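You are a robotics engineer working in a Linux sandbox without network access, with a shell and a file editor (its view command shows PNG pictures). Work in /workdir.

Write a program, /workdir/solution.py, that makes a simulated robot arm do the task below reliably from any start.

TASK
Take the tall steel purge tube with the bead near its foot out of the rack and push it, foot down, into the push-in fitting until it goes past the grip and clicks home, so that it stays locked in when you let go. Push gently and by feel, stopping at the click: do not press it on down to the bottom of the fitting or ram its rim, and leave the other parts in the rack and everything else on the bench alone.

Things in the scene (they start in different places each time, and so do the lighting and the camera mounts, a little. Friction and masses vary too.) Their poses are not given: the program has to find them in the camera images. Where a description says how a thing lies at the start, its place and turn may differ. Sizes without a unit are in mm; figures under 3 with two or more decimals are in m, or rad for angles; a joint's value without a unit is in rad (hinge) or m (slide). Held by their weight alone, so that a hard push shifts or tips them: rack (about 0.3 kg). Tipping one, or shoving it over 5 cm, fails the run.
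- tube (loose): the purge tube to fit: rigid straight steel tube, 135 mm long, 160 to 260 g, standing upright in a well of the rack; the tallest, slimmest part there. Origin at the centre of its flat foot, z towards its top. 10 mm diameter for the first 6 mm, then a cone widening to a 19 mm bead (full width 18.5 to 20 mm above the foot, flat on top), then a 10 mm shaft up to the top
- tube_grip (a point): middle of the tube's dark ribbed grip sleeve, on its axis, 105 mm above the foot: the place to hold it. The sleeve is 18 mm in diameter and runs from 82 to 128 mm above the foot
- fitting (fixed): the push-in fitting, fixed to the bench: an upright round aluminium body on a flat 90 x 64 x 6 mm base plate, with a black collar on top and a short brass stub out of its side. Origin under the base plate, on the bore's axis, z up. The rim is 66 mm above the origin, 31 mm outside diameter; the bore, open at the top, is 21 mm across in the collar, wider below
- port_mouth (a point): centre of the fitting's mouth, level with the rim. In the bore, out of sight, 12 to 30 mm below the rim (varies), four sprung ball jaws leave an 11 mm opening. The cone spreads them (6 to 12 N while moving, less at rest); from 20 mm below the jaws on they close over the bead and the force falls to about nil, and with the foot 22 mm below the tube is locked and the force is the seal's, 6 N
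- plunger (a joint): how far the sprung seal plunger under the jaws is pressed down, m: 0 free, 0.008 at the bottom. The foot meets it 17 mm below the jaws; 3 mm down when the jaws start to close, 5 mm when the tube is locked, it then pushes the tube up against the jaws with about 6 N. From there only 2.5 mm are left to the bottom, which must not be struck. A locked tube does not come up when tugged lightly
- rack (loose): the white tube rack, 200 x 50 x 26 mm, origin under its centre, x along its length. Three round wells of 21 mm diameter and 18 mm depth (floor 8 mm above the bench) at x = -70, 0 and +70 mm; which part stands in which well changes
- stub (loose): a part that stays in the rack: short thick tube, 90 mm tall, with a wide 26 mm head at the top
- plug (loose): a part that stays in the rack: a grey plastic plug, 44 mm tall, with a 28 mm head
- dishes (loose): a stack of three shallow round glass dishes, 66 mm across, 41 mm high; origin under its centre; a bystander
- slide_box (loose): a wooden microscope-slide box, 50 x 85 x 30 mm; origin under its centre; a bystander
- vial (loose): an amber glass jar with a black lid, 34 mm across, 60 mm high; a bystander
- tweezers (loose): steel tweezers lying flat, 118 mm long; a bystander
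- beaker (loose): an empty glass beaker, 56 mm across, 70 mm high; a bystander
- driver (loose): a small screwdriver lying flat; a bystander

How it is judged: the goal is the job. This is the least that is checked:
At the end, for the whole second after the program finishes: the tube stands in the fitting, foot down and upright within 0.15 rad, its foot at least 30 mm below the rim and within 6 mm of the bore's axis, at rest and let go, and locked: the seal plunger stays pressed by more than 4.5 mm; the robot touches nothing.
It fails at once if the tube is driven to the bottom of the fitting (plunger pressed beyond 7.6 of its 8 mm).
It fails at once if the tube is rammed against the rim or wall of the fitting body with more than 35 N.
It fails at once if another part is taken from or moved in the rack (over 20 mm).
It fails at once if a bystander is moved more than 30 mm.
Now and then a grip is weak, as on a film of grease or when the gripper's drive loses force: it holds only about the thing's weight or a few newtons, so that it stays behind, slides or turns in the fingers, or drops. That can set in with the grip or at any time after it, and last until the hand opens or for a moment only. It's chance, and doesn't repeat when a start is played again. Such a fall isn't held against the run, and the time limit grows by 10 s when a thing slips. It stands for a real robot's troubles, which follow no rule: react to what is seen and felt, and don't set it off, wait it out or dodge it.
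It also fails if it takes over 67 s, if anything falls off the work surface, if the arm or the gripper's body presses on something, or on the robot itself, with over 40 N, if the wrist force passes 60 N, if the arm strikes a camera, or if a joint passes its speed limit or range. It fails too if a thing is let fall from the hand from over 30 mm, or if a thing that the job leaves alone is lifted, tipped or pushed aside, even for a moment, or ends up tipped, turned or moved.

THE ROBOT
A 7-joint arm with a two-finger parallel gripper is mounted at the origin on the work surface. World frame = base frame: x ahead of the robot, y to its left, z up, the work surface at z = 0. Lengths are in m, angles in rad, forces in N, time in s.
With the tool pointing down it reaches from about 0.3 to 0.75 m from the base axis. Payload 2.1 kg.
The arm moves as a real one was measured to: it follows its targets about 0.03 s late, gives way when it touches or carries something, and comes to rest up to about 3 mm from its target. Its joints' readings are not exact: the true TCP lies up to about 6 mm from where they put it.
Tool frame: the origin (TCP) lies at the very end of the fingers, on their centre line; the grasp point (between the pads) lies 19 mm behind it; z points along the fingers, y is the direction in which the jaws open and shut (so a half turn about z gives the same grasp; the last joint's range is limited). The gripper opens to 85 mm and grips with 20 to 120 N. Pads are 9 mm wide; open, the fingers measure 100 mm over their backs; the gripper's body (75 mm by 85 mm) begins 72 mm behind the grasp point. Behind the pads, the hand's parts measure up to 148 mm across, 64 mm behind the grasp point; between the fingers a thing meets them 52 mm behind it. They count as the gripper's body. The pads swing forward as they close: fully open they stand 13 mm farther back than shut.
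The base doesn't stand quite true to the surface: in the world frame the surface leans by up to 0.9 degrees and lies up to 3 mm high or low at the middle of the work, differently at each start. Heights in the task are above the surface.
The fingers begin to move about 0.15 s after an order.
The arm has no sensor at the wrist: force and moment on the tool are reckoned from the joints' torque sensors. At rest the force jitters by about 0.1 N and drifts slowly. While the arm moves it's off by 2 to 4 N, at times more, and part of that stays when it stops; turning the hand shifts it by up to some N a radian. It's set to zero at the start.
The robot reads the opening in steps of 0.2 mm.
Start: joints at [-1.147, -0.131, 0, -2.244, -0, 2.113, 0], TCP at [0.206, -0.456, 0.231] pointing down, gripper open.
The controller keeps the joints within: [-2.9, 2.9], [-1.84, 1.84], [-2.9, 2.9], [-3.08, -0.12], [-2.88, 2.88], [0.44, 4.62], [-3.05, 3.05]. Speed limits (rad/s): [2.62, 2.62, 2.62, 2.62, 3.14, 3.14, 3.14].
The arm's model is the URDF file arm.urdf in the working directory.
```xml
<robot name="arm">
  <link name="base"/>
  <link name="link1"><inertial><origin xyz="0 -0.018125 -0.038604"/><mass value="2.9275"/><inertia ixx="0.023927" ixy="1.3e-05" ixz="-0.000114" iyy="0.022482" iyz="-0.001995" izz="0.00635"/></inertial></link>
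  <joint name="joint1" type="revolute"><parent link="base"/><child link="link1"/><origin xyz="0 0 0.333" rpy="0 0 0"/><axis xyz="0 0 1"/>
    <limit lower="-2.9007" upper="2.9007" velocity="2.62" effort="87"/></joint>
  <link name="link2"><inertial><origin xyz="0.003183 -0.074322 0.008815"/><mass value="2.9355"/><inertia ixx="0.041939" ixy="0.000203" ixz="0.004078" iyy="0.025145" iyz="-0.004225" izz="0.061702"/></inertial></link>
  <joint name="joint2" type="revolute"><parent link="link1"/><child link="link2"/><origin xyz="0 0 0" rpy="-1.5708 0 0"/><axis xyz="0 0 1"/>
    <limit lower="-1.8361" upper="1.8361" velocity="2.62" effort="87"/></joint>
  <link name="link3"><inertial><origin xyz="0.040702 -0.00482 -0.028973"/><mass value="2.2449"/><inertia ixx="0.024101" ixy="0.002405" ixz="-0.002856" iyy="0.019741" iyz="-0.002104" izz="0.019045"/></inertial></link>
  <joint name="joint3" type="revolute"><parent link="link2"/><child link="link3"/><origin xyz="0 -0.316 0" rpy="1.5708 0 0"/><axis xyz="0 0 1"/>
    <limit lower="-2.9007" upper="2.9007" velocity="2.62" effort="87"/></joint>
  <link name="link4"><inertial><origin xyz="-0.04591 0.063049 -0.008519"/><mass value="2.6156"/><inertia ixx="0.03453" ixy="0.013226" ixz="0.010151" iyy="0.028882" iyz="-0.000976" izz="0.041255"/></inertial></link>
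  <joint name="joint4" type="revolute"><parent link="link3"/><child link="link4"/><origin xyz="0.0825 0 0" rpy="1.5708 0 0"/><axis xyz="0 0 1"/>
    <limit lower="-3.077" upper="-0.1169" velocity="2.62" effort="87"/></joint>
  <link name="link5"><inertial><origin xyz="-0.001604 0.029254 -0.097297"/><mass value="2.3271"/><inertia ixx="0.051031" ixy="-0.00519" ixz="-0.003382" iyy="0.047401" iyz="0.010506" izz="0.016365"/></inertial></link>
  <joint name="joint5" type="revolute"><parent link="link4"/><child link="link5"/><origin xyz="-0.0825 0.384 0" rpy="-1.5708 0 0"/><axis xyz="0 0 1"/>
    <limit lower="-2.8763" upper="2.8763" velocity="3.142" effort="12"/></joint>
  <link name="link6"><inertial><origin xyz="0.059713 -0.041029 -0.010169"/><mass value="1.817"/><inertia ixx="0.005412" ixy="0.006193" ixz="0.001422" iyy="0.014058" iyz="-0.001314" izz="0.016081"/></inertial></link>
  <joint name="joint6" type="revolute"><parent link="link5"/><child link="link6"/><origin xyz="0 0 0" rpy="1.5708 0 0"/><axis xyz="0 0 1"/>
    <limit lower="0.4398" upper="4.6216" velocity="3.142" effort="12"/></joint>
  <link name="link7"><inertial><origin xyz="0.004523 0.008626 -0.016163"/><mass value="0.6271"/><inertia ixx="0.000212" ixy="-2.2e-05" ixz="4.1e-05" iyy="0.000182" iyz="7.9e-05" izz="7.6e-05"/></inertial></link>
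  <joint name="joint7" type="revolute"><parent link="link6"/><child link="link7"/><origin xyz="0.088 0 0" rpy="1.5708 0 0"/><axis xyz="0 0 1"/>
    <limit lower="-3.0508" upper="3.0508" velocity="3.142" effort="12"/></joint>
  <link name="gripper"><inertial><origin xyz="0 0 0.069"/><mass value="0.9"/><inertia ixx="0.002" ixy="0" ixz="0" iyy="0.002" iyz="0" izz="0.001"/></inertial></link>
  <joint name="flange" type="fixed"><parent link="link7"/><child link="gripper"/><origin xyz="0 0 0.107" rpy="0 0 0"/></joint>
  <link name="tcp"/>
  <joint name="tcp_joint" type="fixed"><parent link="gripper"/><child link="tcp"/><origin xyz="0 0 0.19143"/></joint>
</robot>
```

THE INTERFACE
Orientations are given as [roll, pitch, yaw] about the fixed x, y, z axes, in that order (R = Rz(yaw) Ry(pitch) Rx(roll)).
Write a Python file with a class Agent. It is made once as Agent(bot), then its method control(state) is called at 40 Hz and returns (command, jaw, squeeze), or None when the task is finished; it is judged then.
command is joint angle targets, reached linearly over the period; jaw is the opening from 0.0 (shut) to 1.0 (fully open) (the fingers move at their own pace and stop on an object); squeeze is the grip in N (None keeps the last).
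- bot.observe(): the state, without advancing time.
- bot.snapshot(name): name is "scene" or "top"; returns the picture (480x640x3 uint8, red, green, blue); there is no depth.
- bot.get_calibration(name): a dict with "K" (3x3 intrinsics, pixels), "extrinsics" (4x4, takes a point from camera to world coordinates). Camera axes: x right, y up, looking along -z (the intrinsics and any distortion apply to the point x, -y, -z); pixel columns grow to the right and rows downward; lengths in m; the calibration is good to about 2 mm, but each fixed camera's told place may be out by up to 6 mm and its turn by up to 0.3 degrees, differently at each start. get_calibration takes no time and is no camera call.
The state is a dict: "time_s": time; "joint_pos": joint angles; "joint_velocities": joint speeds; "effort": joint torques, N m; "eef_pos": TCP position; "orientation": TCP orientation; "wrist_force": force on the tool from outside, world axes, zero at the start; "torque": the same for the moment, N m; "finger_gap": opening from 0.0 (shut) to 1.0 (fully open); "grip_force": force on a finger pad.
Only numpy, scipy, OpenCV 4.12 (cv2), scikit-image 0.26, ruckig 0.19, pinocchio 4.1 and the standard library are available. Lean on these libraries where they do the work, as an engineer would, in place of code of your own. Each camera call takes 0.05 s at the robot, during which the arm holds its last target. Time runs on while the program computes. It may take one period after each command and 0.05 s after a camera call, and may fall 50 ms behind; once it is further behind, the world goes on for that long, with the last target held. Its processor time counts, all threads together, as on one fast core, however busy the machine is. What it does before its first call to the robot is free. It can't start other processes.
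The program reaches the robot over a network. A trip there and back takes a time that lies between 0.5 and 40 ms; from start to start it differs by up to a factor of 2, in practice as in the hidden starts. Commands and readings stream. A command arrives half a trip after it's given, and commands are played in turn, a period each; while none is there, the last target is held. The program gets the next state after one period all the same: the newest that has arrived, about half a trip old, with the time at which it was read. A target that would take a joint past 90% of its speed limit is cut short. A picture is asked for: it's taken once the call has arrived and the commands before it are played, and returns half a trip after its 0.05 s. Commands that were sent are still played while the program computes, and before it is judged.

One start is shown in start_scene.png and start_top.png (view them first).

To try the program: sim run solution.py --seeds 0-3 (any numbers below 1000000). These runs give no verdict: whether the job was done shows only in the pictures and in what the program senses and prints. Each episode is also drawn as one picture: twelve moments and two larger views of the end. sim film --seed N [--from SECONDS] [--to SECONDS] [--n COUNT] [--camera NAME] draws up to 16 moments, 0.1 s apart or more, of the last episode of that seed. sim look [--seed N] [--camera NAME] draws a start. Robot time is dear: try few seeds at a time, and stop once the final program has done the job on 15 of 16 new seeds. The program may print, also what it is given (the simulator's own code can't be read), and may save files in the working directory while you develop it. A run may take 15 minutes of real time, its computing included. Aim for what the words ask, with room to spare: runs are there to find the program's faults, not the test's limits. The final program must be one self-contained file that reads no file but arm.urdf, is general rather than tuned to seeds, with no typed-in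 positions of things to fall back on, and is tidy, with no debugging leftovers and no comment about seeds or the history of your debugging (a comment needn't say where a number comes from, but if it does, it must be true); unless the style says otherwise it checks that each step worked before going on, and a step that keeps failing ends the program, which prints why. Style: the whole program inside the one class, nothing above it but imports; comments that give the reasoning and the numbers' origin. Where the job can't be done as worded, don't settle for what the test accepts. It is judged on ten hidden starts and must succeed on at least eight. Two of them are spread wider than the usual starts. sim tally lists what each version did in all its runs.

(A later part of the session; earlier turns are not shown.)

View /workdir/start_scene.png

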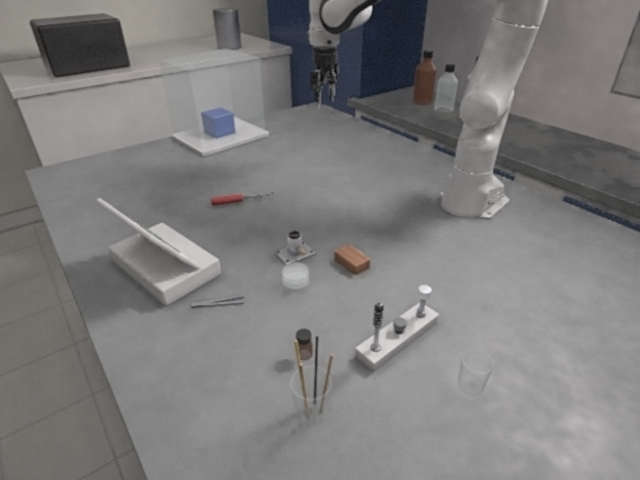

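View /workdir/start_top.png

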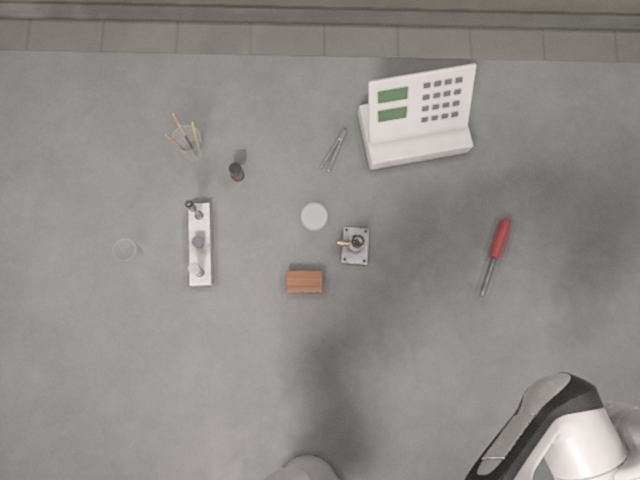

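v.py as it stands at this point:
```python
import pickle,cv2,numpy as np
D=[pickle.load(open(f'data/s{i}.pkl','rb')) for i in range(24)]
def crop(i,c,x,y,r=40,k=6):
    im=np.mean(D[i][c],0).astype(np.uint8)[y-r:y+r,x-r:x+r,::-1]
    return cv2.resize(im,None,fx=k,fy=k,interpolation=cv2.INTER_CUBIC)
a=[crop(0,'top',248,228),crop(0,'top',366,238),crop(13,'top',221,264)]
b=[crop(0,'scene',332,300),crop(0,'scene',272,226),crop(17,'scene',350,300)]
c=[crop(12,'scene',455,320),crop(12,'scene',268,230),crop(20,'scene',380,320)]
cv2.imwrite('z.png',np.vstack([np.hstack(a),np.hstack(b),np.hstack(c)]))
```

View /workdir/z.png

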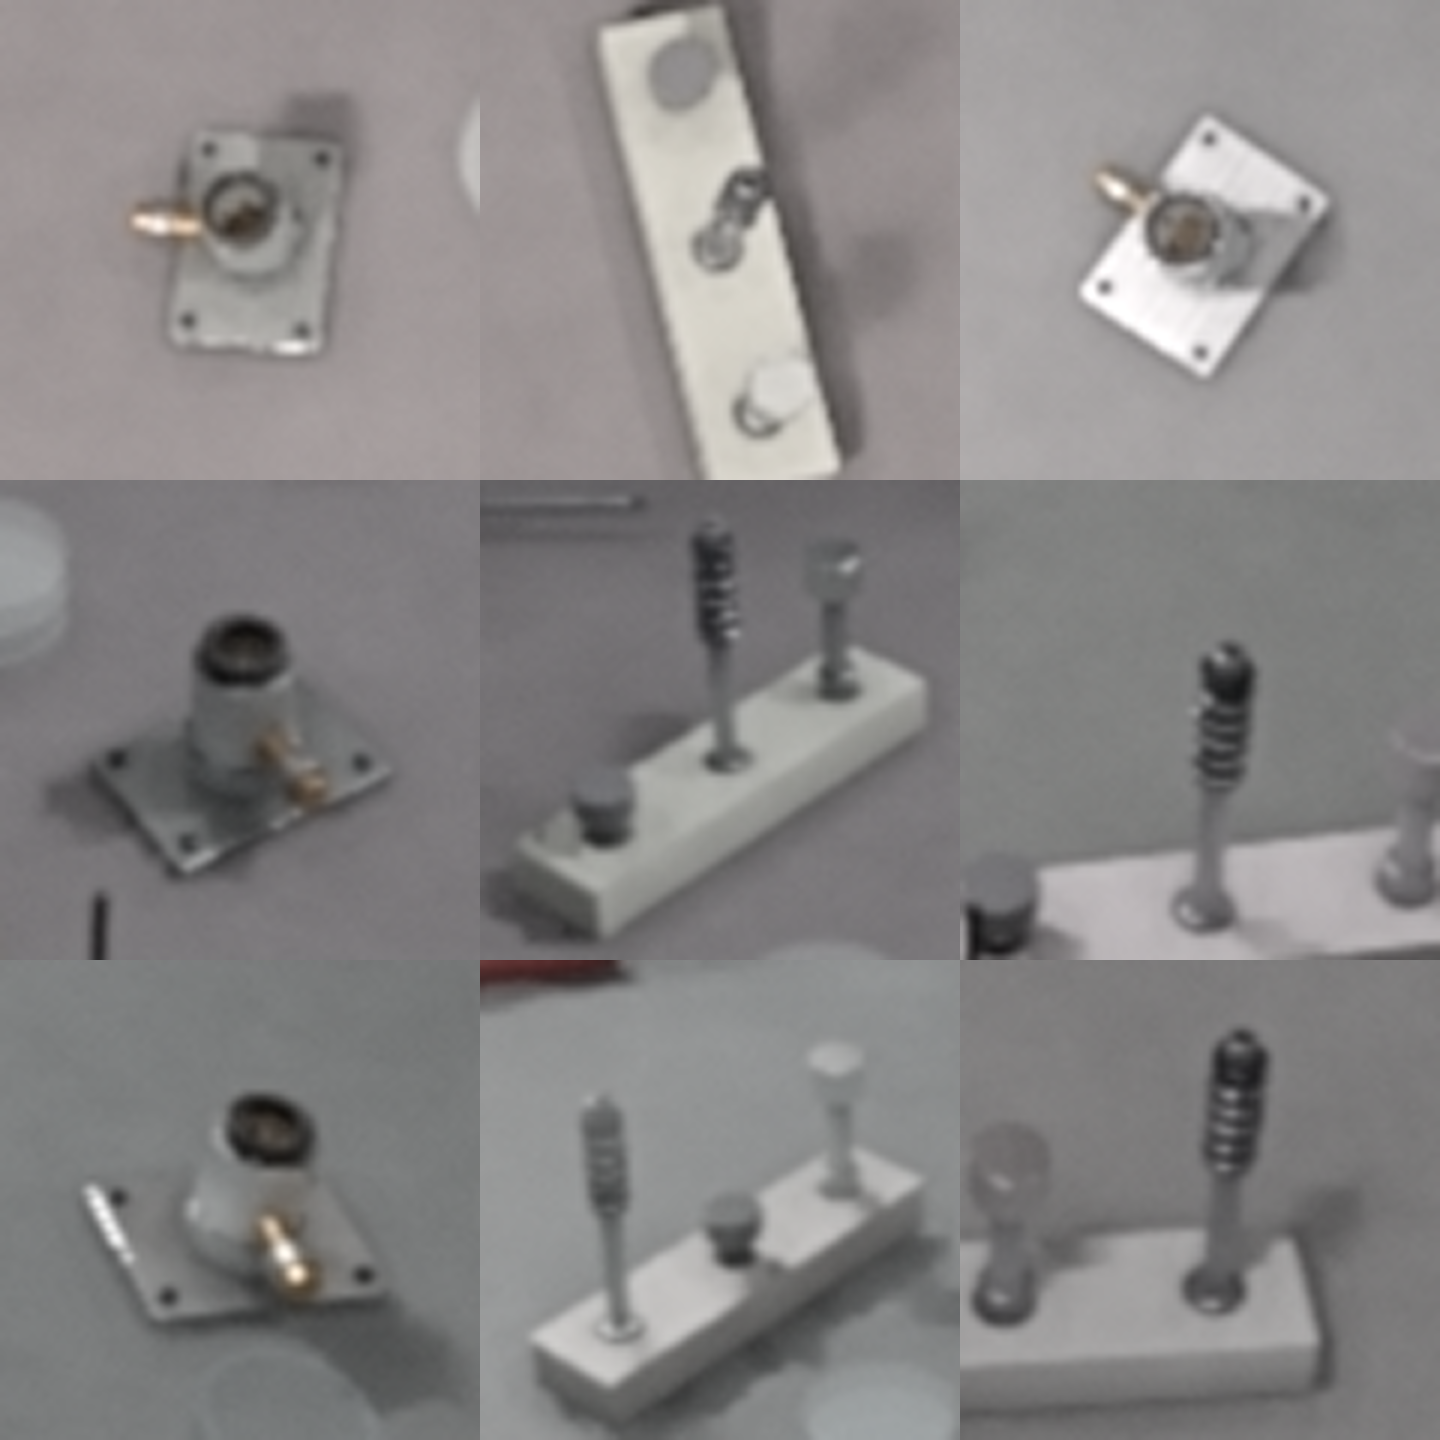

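```bash
cd /workdir; cat > exp1.py <<'E'
import numpy as np, pickle, time, pinocchio as pin
from scipy.spatial.transform import Rotation as Rot
class Agent:
    def __init__(s,bot):
        s.bot=bot; s.m=pin.buildModelFromUrdf('arm.urdf'); s.d=s.m.createData(); s.f=s.m.getFrameId('tcp')
        s.g=None; s.log=[]; s.pics=[]; s.jaw=1.; s.tag=''
    def fk(s,q):
        pin.framesForwardKinematics(s.m,s.d,q); T=s.d.oMf[s.f]; return T.translation.copy(),T.rotation.copy()
    def ik(s,p,R,q):
        q=q.copy()
        for _ in range(30):
            a,B=s.fk(q); e=np.r_[p-a,pin.log3(R@B.T)]
            if np.abs(e).max()<1e-6:break
            J=pin.computeFrameJacobian(s.m,s.d,q,s.f,pin.LOCAL_WORLD_ALIGNED)
            q+=J.T@np.linalg.solve(J@J.T+1e-5*np.eye(6),e)
        return q
    def move(s,p,R,T,lin=False):
        p0,R0=s.fk(s.q); w=pin.log3(R@R0.T); n=int(T*40)
        for i in range(1,n+1):
            u=i/n
            if not lin:u=u**3*(10-15*u+6*u*u)
            s.q=s.ik(p0+u*(np.array(p)-p0),pin.exp3(u*w)@R0,s.q); yield
    def wait(s,T):
        for _ in range(int(T*40)): yield
    def snap(s):
        s.pics.append(dict(st=s.st,**{c:s.bot.snapshot(c) for c in('scene','top')}))
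    def run(s):
        s.snap()
        D=lambda yaw,t=0:Rot.from_euler('y',-t).as_matrix()@Rot.from_euler('xyz',[np.pi,0,yaw]).as_matrix()
        s.jaw=0
        yield from s.move([.5,0,.2],D(0,.9),2.5); yield from s.wait(.4); s.snap()
        s.jaw=.5; yield from s.wait(.8); s.snap()
        s.jaw=0
        yield from s.move([.5,0,.2],D(.9),1.5); yield from s.wait(.4); s.snap()
        s.jaw=.5; yield from s.wait(.8); s.snap()
        s.jaw=0
        yield from s.move([.5,0,.2],D(-.67),1.5); yield from s.wait(.4); s.snap()
        s.jaw=.5; yield from s.wait(.8); s.snap()
        s.jaw=0
        yield from s.move([.36,-.1,.2],D(-.67),1.); 
        yield from s.move([.36,-.1,.03],D(-.67),1.2); yield from s.wait(.5)
        s.tag='touch'
        p=np.array([.36,-.1,.03])
        for i in range(400):
            p[2]-=.008/40; s.q=s.ik(p,D(-.67),s.q); yield
            if s.st['wrist_force'][2]>16:break
        yield from s.wait(.5)
        yield from s.move(p+[0,0,.016],D(-.67),2,True); yield from s.wait(.5)
    def control(s,st):
        s.st=st
        if s.g is None: s.q=st['joint_pos'].copy(); s.g=s.run()
        try: next(s.g)
        except StopIteration:
            pickle.dump(dict(log=s.log,pics=s.pics,cal={c:s.bot.get_calibration(c) for c in('scene','top')}),open('/workdir/data/e1.pkl','wb')); return None
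        s.log.append((st,s.fk(s.q)[0],s.tag,s.q.copy()))
        return s.q,s.jaw,40
E
sim run exp1.py --seeds 0; python -c "import matplotlib; print(matplotlib.__version__)"
cat > v.py <<'E'
import pickle,cv2,numpy as np
E=pickle.load(open('data/e1.pkl','rb'))
def proj(c,p):
    K,T=E['cal'][c]['K'],E['cal'][c]['extrinsics']; v=(p-T[:3,3])@T[:3,:3]*[1,-1,-1]; return (K@v)[:2]/v[2]
rows=[]
for c in('scene','top'):
  r=[]
  for P in E['pics'][1:]:
    u=proj(c,P['st']['eef_pos']); x,y=np.round(u).astype(int); y0=y-55 if c=='scene' else y-25
    im=cv2.resize(P[c][y0:y0+80,x-40:x+40,::-1],None,fx=6,fy=6,interpolation=cv2.INTER_CUBIC)
    cv2.circle(im,(int((u[0]-x+40.5)*6),int((u[1]-y0+.5)*6)),3,(0,0,255),-1); r.append(im)
  rows+=[np.hstack(r[:3]),np.hstack(r[3:])]
cv2.imwrite('z.png',np.vstack(rows[:3]))
E
python v.py
```

View /workdir/z.png

```text
seed 0: ran (21.02 s)
  peaks (forces smoothed over 0.04 s; joint_speed as a share of its limit): {'wrist_N': 18.64, 'joint_speed': 0.88}
seed 0 drawn, picture: /workdir/pics/film_25_0.png
1 run
Traceback (most recent call last):
  File "<string>", line 1, in <module>
    import matplotlib; print(matplotlib.__version__)
    ^^^^^^^^^^^^^^^^^
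ModuleNotFoundError: No module named 'matplotlib'
```

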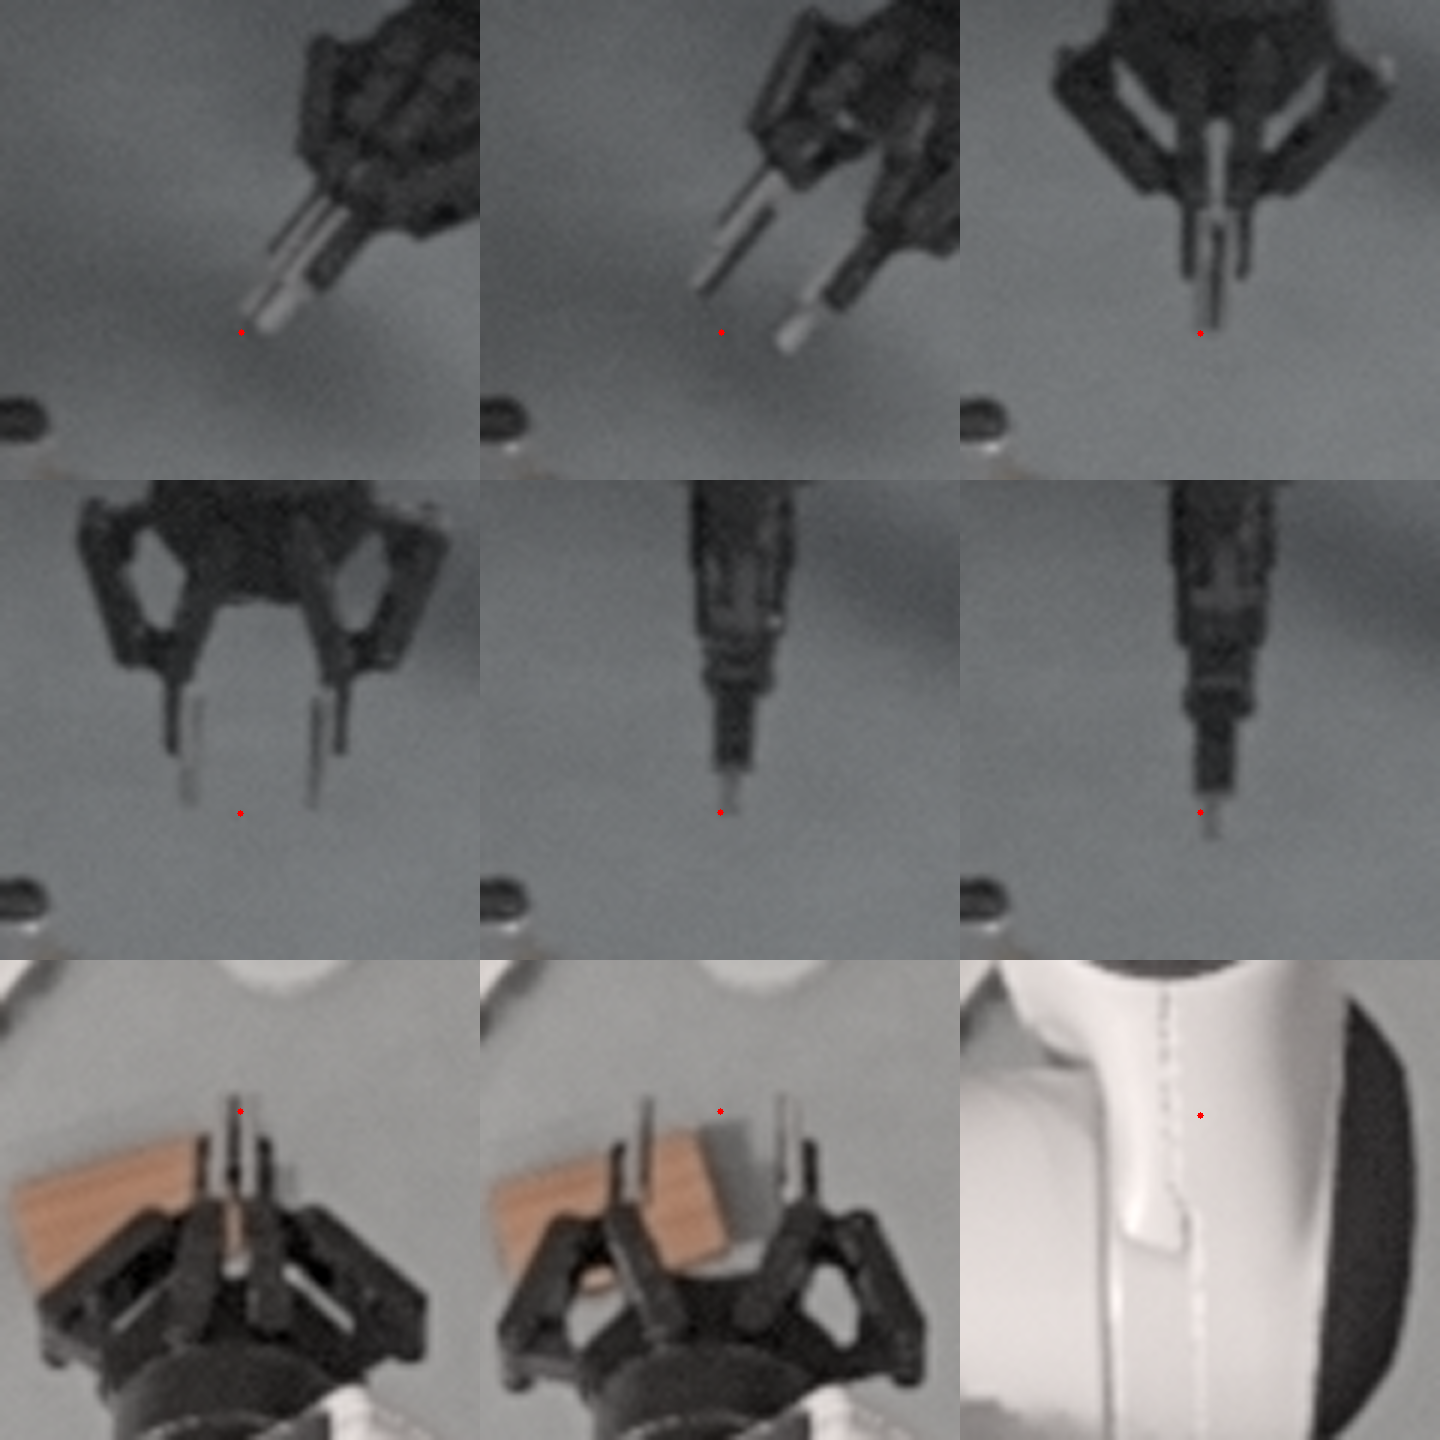

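```bash
cd /workdir; cat > plot.py <<'E'
import cv2,numpy as np
def plot(panels,fn,W=1400,H=260):
    out=[]
    for title,x,ys in panels:
        im=np.full((H,W,3),255,np.uint8); x=np.array(x); ys=np.atleast_2d(np.array(ys,float))
        lo,hi=np.nanmin(ys),np.nanmax(ys)+1e-9; a,b=x.min(),x.max()+1e-9
        def tk(l,h,n):
            s=10**np.floor(np.log10((h-l)/n)); s*=[k for k in(1,2,5,10) if (h-l)/(s*k)<=n][0]; return np.arange(np.ceil(l/s)*s,h,s)
        X=lambda v:(50+(v-a)/(b-a)*(W-60)); Y=lambda v:(H-20-(v-lo)/(hi-lo)*(H-40))
        for t in tk(lo,hi,10): cv2.line(im,(50,int(Y(t))),(W,int(Y(t))),(225,)*3); cv2.putText(im,'%g'%round(t,5),(2,int(Y(t))+4),0,.4,(0,0,0))
        for t in tk(a,b,28): cv2.line(im,(int(X(t)),0),(int(X(t)),H-20),(225,)*3); cv2.putText(im,'%g'%round(t,5),(int(X(t))-8,H-5),0,.4,(0,0,0))
        for y,c in zip(ys,[(0,0,220),(0,160,0),(220,0,0),(0,0,0),(200,0,200),(0,170,200),(120,120,120)]):
            cv2.polylines(im,[np.int32(np.c_[X(x),Y(y)]*16)],False,c,1,cv2.LINE_AA,4)
        cv2.putText(im,title,(60,14),0,.5,(0,0,0)); out.append(im)
    cv2.imwrite(fn,np.vstack(out))
E
cat > v.py <<'E'
import pickle,numpy as np
from plot import plot
E=pickle.load(open('data/e1.pkl','rb'));L=E['log']
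t=np.array([l[0]['time_s'] for l in L]);F=np.array([l[0]['wrist_force'] for l in L]);P=np.array([l[0]['eef_pos'] for l in L]);C=np.array([l[1] for l in L])
m=np.array([l[2]=='touch' for l in L])
plot([('F',t,F.T),('err',t,np.clip((P-C).T*1e3,-8,8)),('F',t[m],F[m].T),('err',t[m],(P-C)[m].T*1e3),('z',t[m],[P[m,2]*1e3,C[m,2]*1e3])],'z.png')
E
python v.py
```

View /workdir/z.png

View /workdir/pics/film_25_0.png

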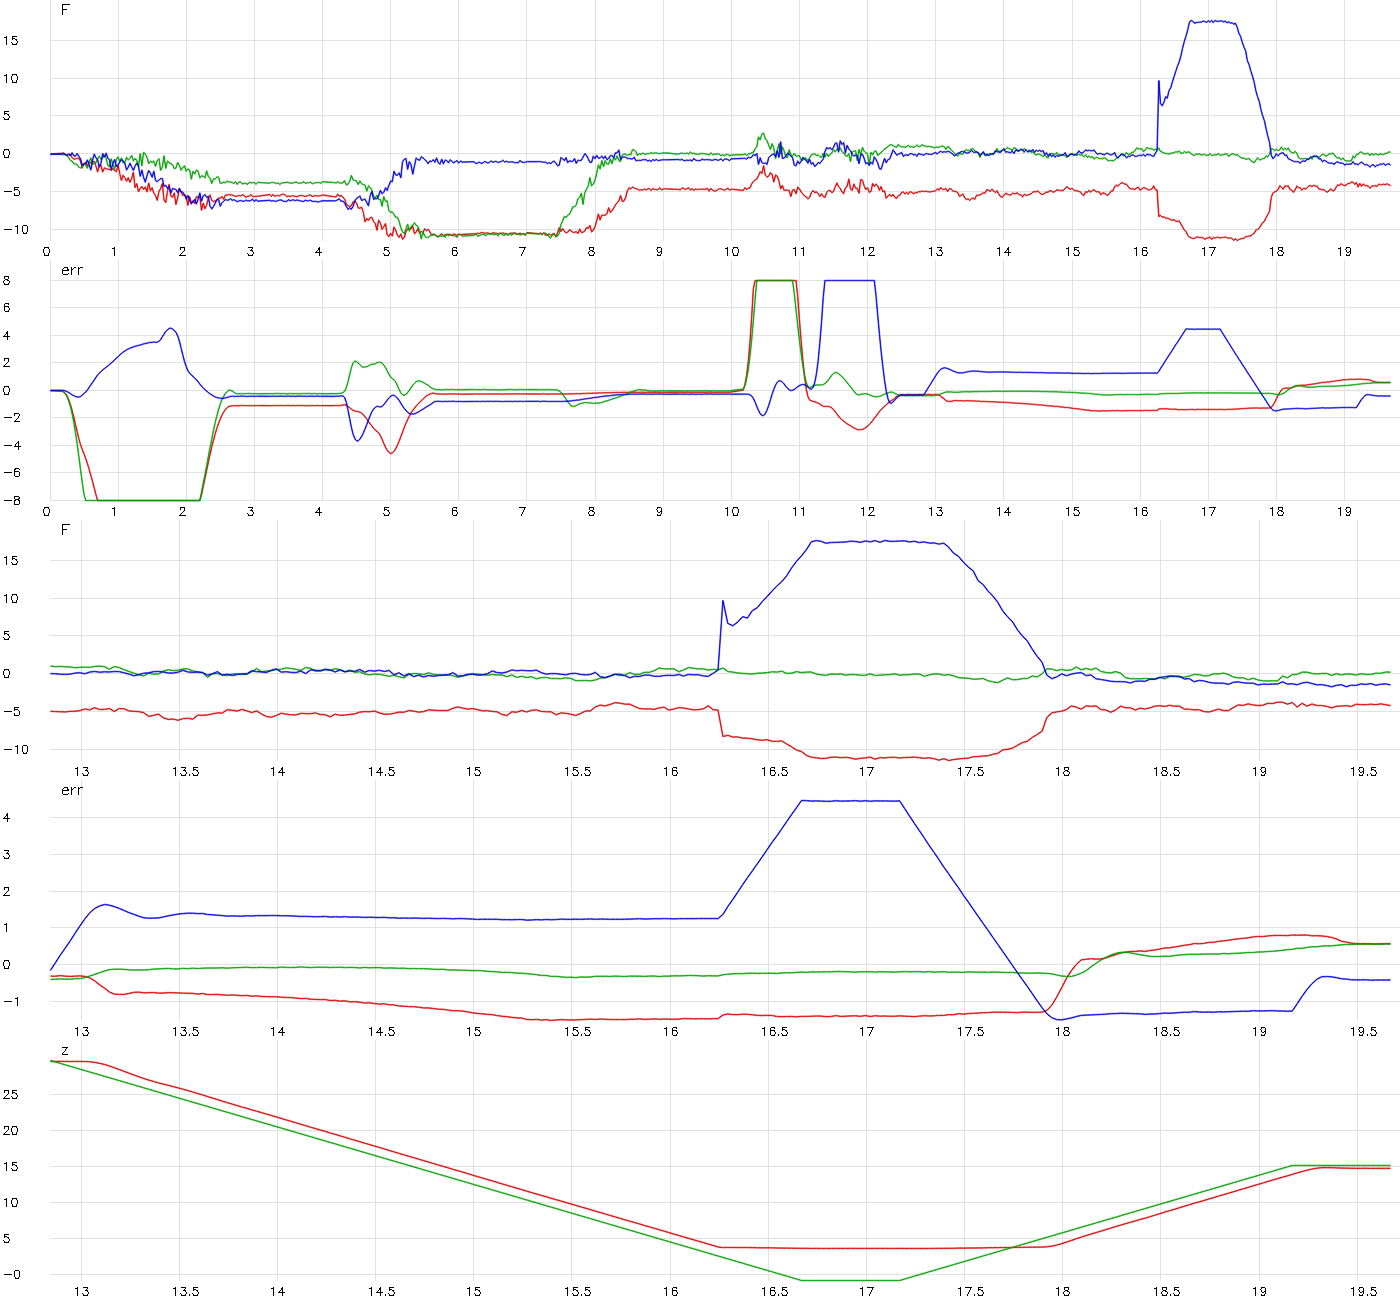

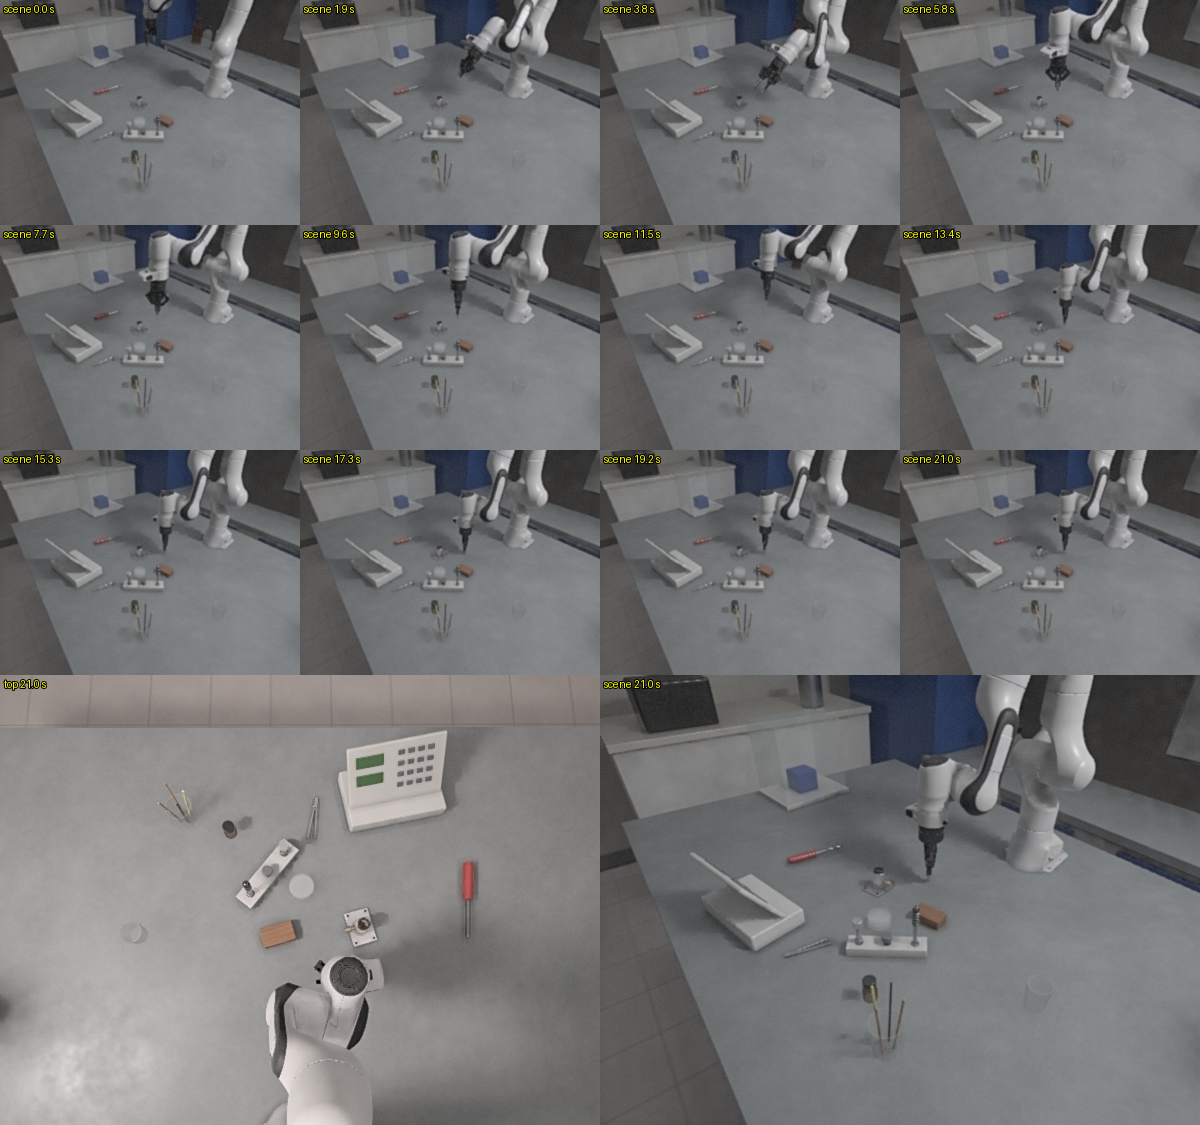

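```bash
cd /workdir; python - <<'E'
s=open('exp1.py').read()
a=s.index("        s.jaw=0\n"); b=s.index("    def control")
s=s[:a]+'''        s.jaw=18/85
        v=np.array([.62,.78,0])
        T=lambda a:Rot.from_rotvec(a*v).as_matrix()@D(.9)
        for R,t in [(D(0,.9),2.6),(D(0,1.15),.7),(D(0,.9)@Rot.from_euler('z',.8).as_matrix(),1.),(D(-.67),1.6),(D(.1),1.),(D(.9),1.),(T(.7),1.6),(T(-.7),2.5)]:
            yield from s.move([.5,0,.22],R,t); yield from s.wait(.4); s.snap()
'''+s[b:]
s=s.replace("'/workdir/data/e1.pkl'","'/workdir/data/h_%d.pkl'%time.time_ns()")
open('exp2.py','w').write(s)
E
sim run exp2.py --seeds 2-4
cat > v.py <<'E'
import pickle,cv2,numpy as np,glob
from scipy.spatial.transform import Rotation as Rot
out=[]
for f in sorted(glob.glob('data/h_*')):
  E=pickle.load(open(f,'rb'));r=[]
  for c,i in(('scene',6),('top',1),('top',2)):
    P=E['pics'][i];R=Rot.from_euler('xyz',P['st']['orientation']).as_matrix()
    y,z=np.meshgrid(np.arange(-80,80,1/3),np.arange(-140,20,1/3))
    p=P['st']['eef_pos']+(y[...,None]*R[:,1]+z[...,None]*R[:,2])/1e3
    K,T=E['cal'][c]['K'],E['cal'][c]['extrinsics']; v=(p-T[:3,3])@T[:3,:3]*[1,-1,-1]; u=(v@K.T);u=(u[...,:2]/u[...,2:]).astype('f')
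    im=cv2.remap(P[c][...,::-1],u,None,cv2.INTER_CUBIC); im[::60,:,2]=200; im[:,::60,2]=200; r.append(im)
  out.append(np.hstack(r))
cv2.imwrite('z.png',np.vstack(out))
E
python v.py
```

View /workdir/z.png

```text
seed 2: ran (18.02 s, 0.07 s of it while the program computed)
  peaks (forces smoothed over 0.04 s; joint_speed as a share of its limit): {'wrist_N': 3.09, 'joint_speed': 0.94}
seed 3: ran (17.75 s, 0.06 s of it while the program computed)
  peaks (forces smoothed over 0.04 s; joint_speed as a share of its limit): {'wrist_N': 3.05, 'joint_speed': 0.94}
seed 4: ran (17.7 s)
  peaks (forces smoothed over 0.04 s; joint_speed as a share of its limit): {'wrist_N': 3.05, 'joint_speed': 0.94}
seed 2 drawn, picture: /workdir/pics/film_28_2.png
seed 3 drawn, picture: /workdir/pics/film_28_3.png
seed 4 drawn, picture: /workdir/pics/film_28_4.png
3 run
```

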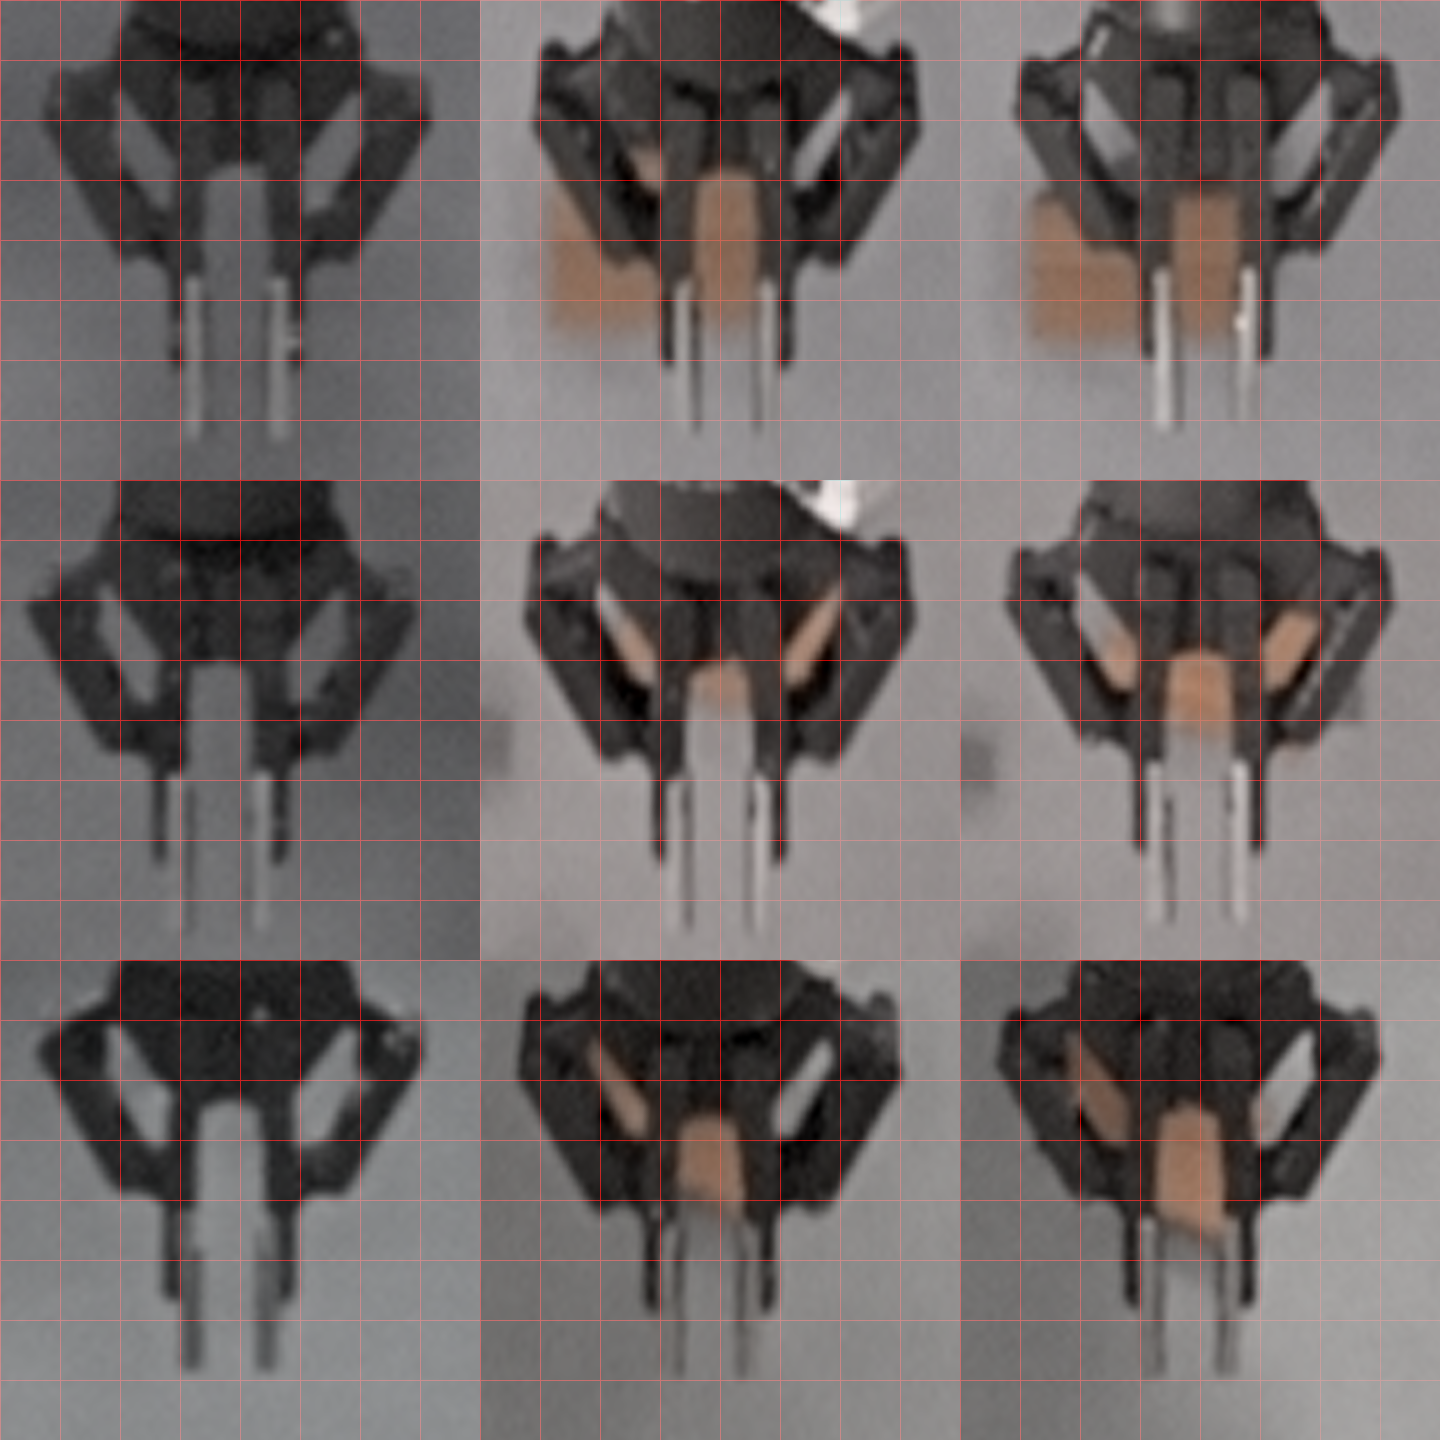

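```bash
cd /workdir; cat > fithand.py <<'E'
import pickle,cv2,numpy as np,glob
from scipy.spatial.transform import Rotation as Rot
from scipy.optimize import least_squares
parts=[(11,[(17,-55),(24,-55),(23,-24),(17,-24)]),(13,[(10,-68),(34,-68),(40,-57),(11,-54)]),(12,[(40,-57),(64,-103),(52,-110),(26,-68)]),
(10,[(30,-120),(62,-115),(64,-103),(30,-110)]),(18,[(10,-110),(22,-110),(22,-60),(10,-60)]),(15,[(0,-135),(38,-135),(39,-115),(20,-90),(0,-90)])]
x0=np.concatenate([np.r_[h,np.ravel(p)] for h,p in parts]).astype(float)
def unpack(x):
    o=[];i=0
    for h,p in parts: n=2*len(p); o.append((x[i],x[i+1:i+1+n].reshape(-1,2))); i+=n+1
    return o
def proj(cal,p):
    K,T=cal['K'],cal['extrinsics']; v=(p-T[:3,3])@T[:3,:3]*[1,-1,-1]; u=v@K.T; return u[...,:2]/u[...,2:]
S=8;N=56
def render(ps,cal,p,R,o):
    im=np.zeros((2*N*S,2*N*S),np.uint8)
    for h,poly in ps:
        for s in(1,-1):
            P=np.array([(a*h,s*y,z) for y,z in poly for a in(1,-1)])/1e3
            u=(proj(cal,p+P@R.T)-o+.5)*S-.5
            cv2.fillConvexPoly(im,cv2.convexHull(np.int32(np.round(u*16))),255,cv2.LINE_8,4)
    return cv2.GaussianBlur(cv2.resize(im,(2*N,2*N),interpolation=cv2.INTER_AREA).astype('f')/255,(0,0),.7)
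obs=[]
for k,f in enumerate(sorted(glob.glob('data/h_*'))):
    E=pickle.load(open(f,'rb'))
    for c,i in [('scene',j) for j in range(1,9)]+[('top',j) for j in(1,2,3)]:
        P=E['pics'][i];R=Rot.from_euler('xyz',P['st']['orientation']).as_matrix();p=P['st']['eef_pos'];cal=E['cal'][c]
        o=np.round(proj(cal,p-.07*R[:,2])).astype(int)-N
        g=P[c].max(2)[o[1]:o[1]+2*N,o[0]:o[0]+2*N].astype('f'); r=render(parts,cal,p,R,o)
        W=render([(20,[(0,-100),(72,-100),(72,-85),(32,-18),(0,-18)])],cal,p,R,o)>.5
        lo=np.percentile(g[(r>.9)&W],50);hi=np.percentile(g[(r<.05)&W],50)
        m=np.clip((hi-g)/(hi-lo),0,1); m=np.clip((m-.5)*1.4+.5,0,1)
        obs.append((k*2+(c=='top'),cal,p,R,o,m,W))
n=len(x0)
def res(x):
    ps=unpack(x[:n]);d=x[n:].reshape(-1,3)
    return np.concatenate([(np.clip((render(ps,cal,p+d[k]/1e3,R,o)-.5)*1.4+.5,0,1)-m)[W] for k,cal,p,R,o,m,W in obs]+[(x[:n]-x0)*.12,x[n:]*.1])
def jac(x): return np.array([(res(x+e*.5)-res(x-e*.5)) for e in np.eye(len(x))]).T
x=np.r_[x0,np.zeros(18)]
for it in range(12):
    r=res(x);J=jac(x);x=x-np.linalg.solve(J.T@J+.02*np.eye(len(x)),J.T@r);print(it,r@r,flush=True)
for h,p in unpack(x[:n]):print(round(h,1),np.round(p,1).tolist())
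print(x[n:].reshape(-1,3).round(1))
ps=unpack(x[:n]);d=x[n:].reshape(-1,3)
ims=[cv2.resize(np.uint8(255*np.dstack([m,render(ps,cal,p+d[k]/1e3,R,o),m])*(.5+.5*W[...,None])),None,fx=2,fy=2) for k,cal,p,R,o,m,W in obs]
cv2.imwrite('z.png',np.vstack([np.hstack(ims[i:i+6]) for i in range(0,30,6)]))
E
time python fithand.py
```

View /workdir/z.png

```text
0 8545.991993125897
1 7176.5685242346335
2 5688.612226022764
3 4445.522181334545
4 3525.044118901384
5 2908.783346764617
6 2647.590022274878
7 2582.205838248767
8 2589.4618035908493
9 2585.1037521936064
10 2577.699692112248
11 2593.755005488408
6.4 [[17.2, -52.4], [22.1, -55.0], [21.4, -26.9], [17.2, -25.6]]
8.5 [[10.6, -68.9], [31.4, -71.5], [35.6, -64.0], [12.0, -55.0]]
12.5 [[37.6, -63.9], [63.2, -108.5], [51.1, -109.3], [27.8, -66.6]]
12.0 [[29.6, -113.5], [62.0, -113.1], [55.9, -98.2], [32.3, -110.0]]
16.6 [[7.1, -109.2], [20.3, -127.1], [20.8, -71.2], [12.7, -67.8]]
7.5 [[-1.2, -135.5], [43.7, -136.8], [39.6, -119.3], [16.4, -88.1], [0.5, -91.6]]
[[ 6.6  9.2  1.4]
 [-0.  -2.3  3.8]
 [ 0.4  9.4 -5.1]
 [ 2.6  0.3  9.6]
 [-8.9 -6.2 -1.2]
 [-2.2  3.9 -5. ]]

real	0m44.880s
user	0m48.327s
sys	0m0.812s
```

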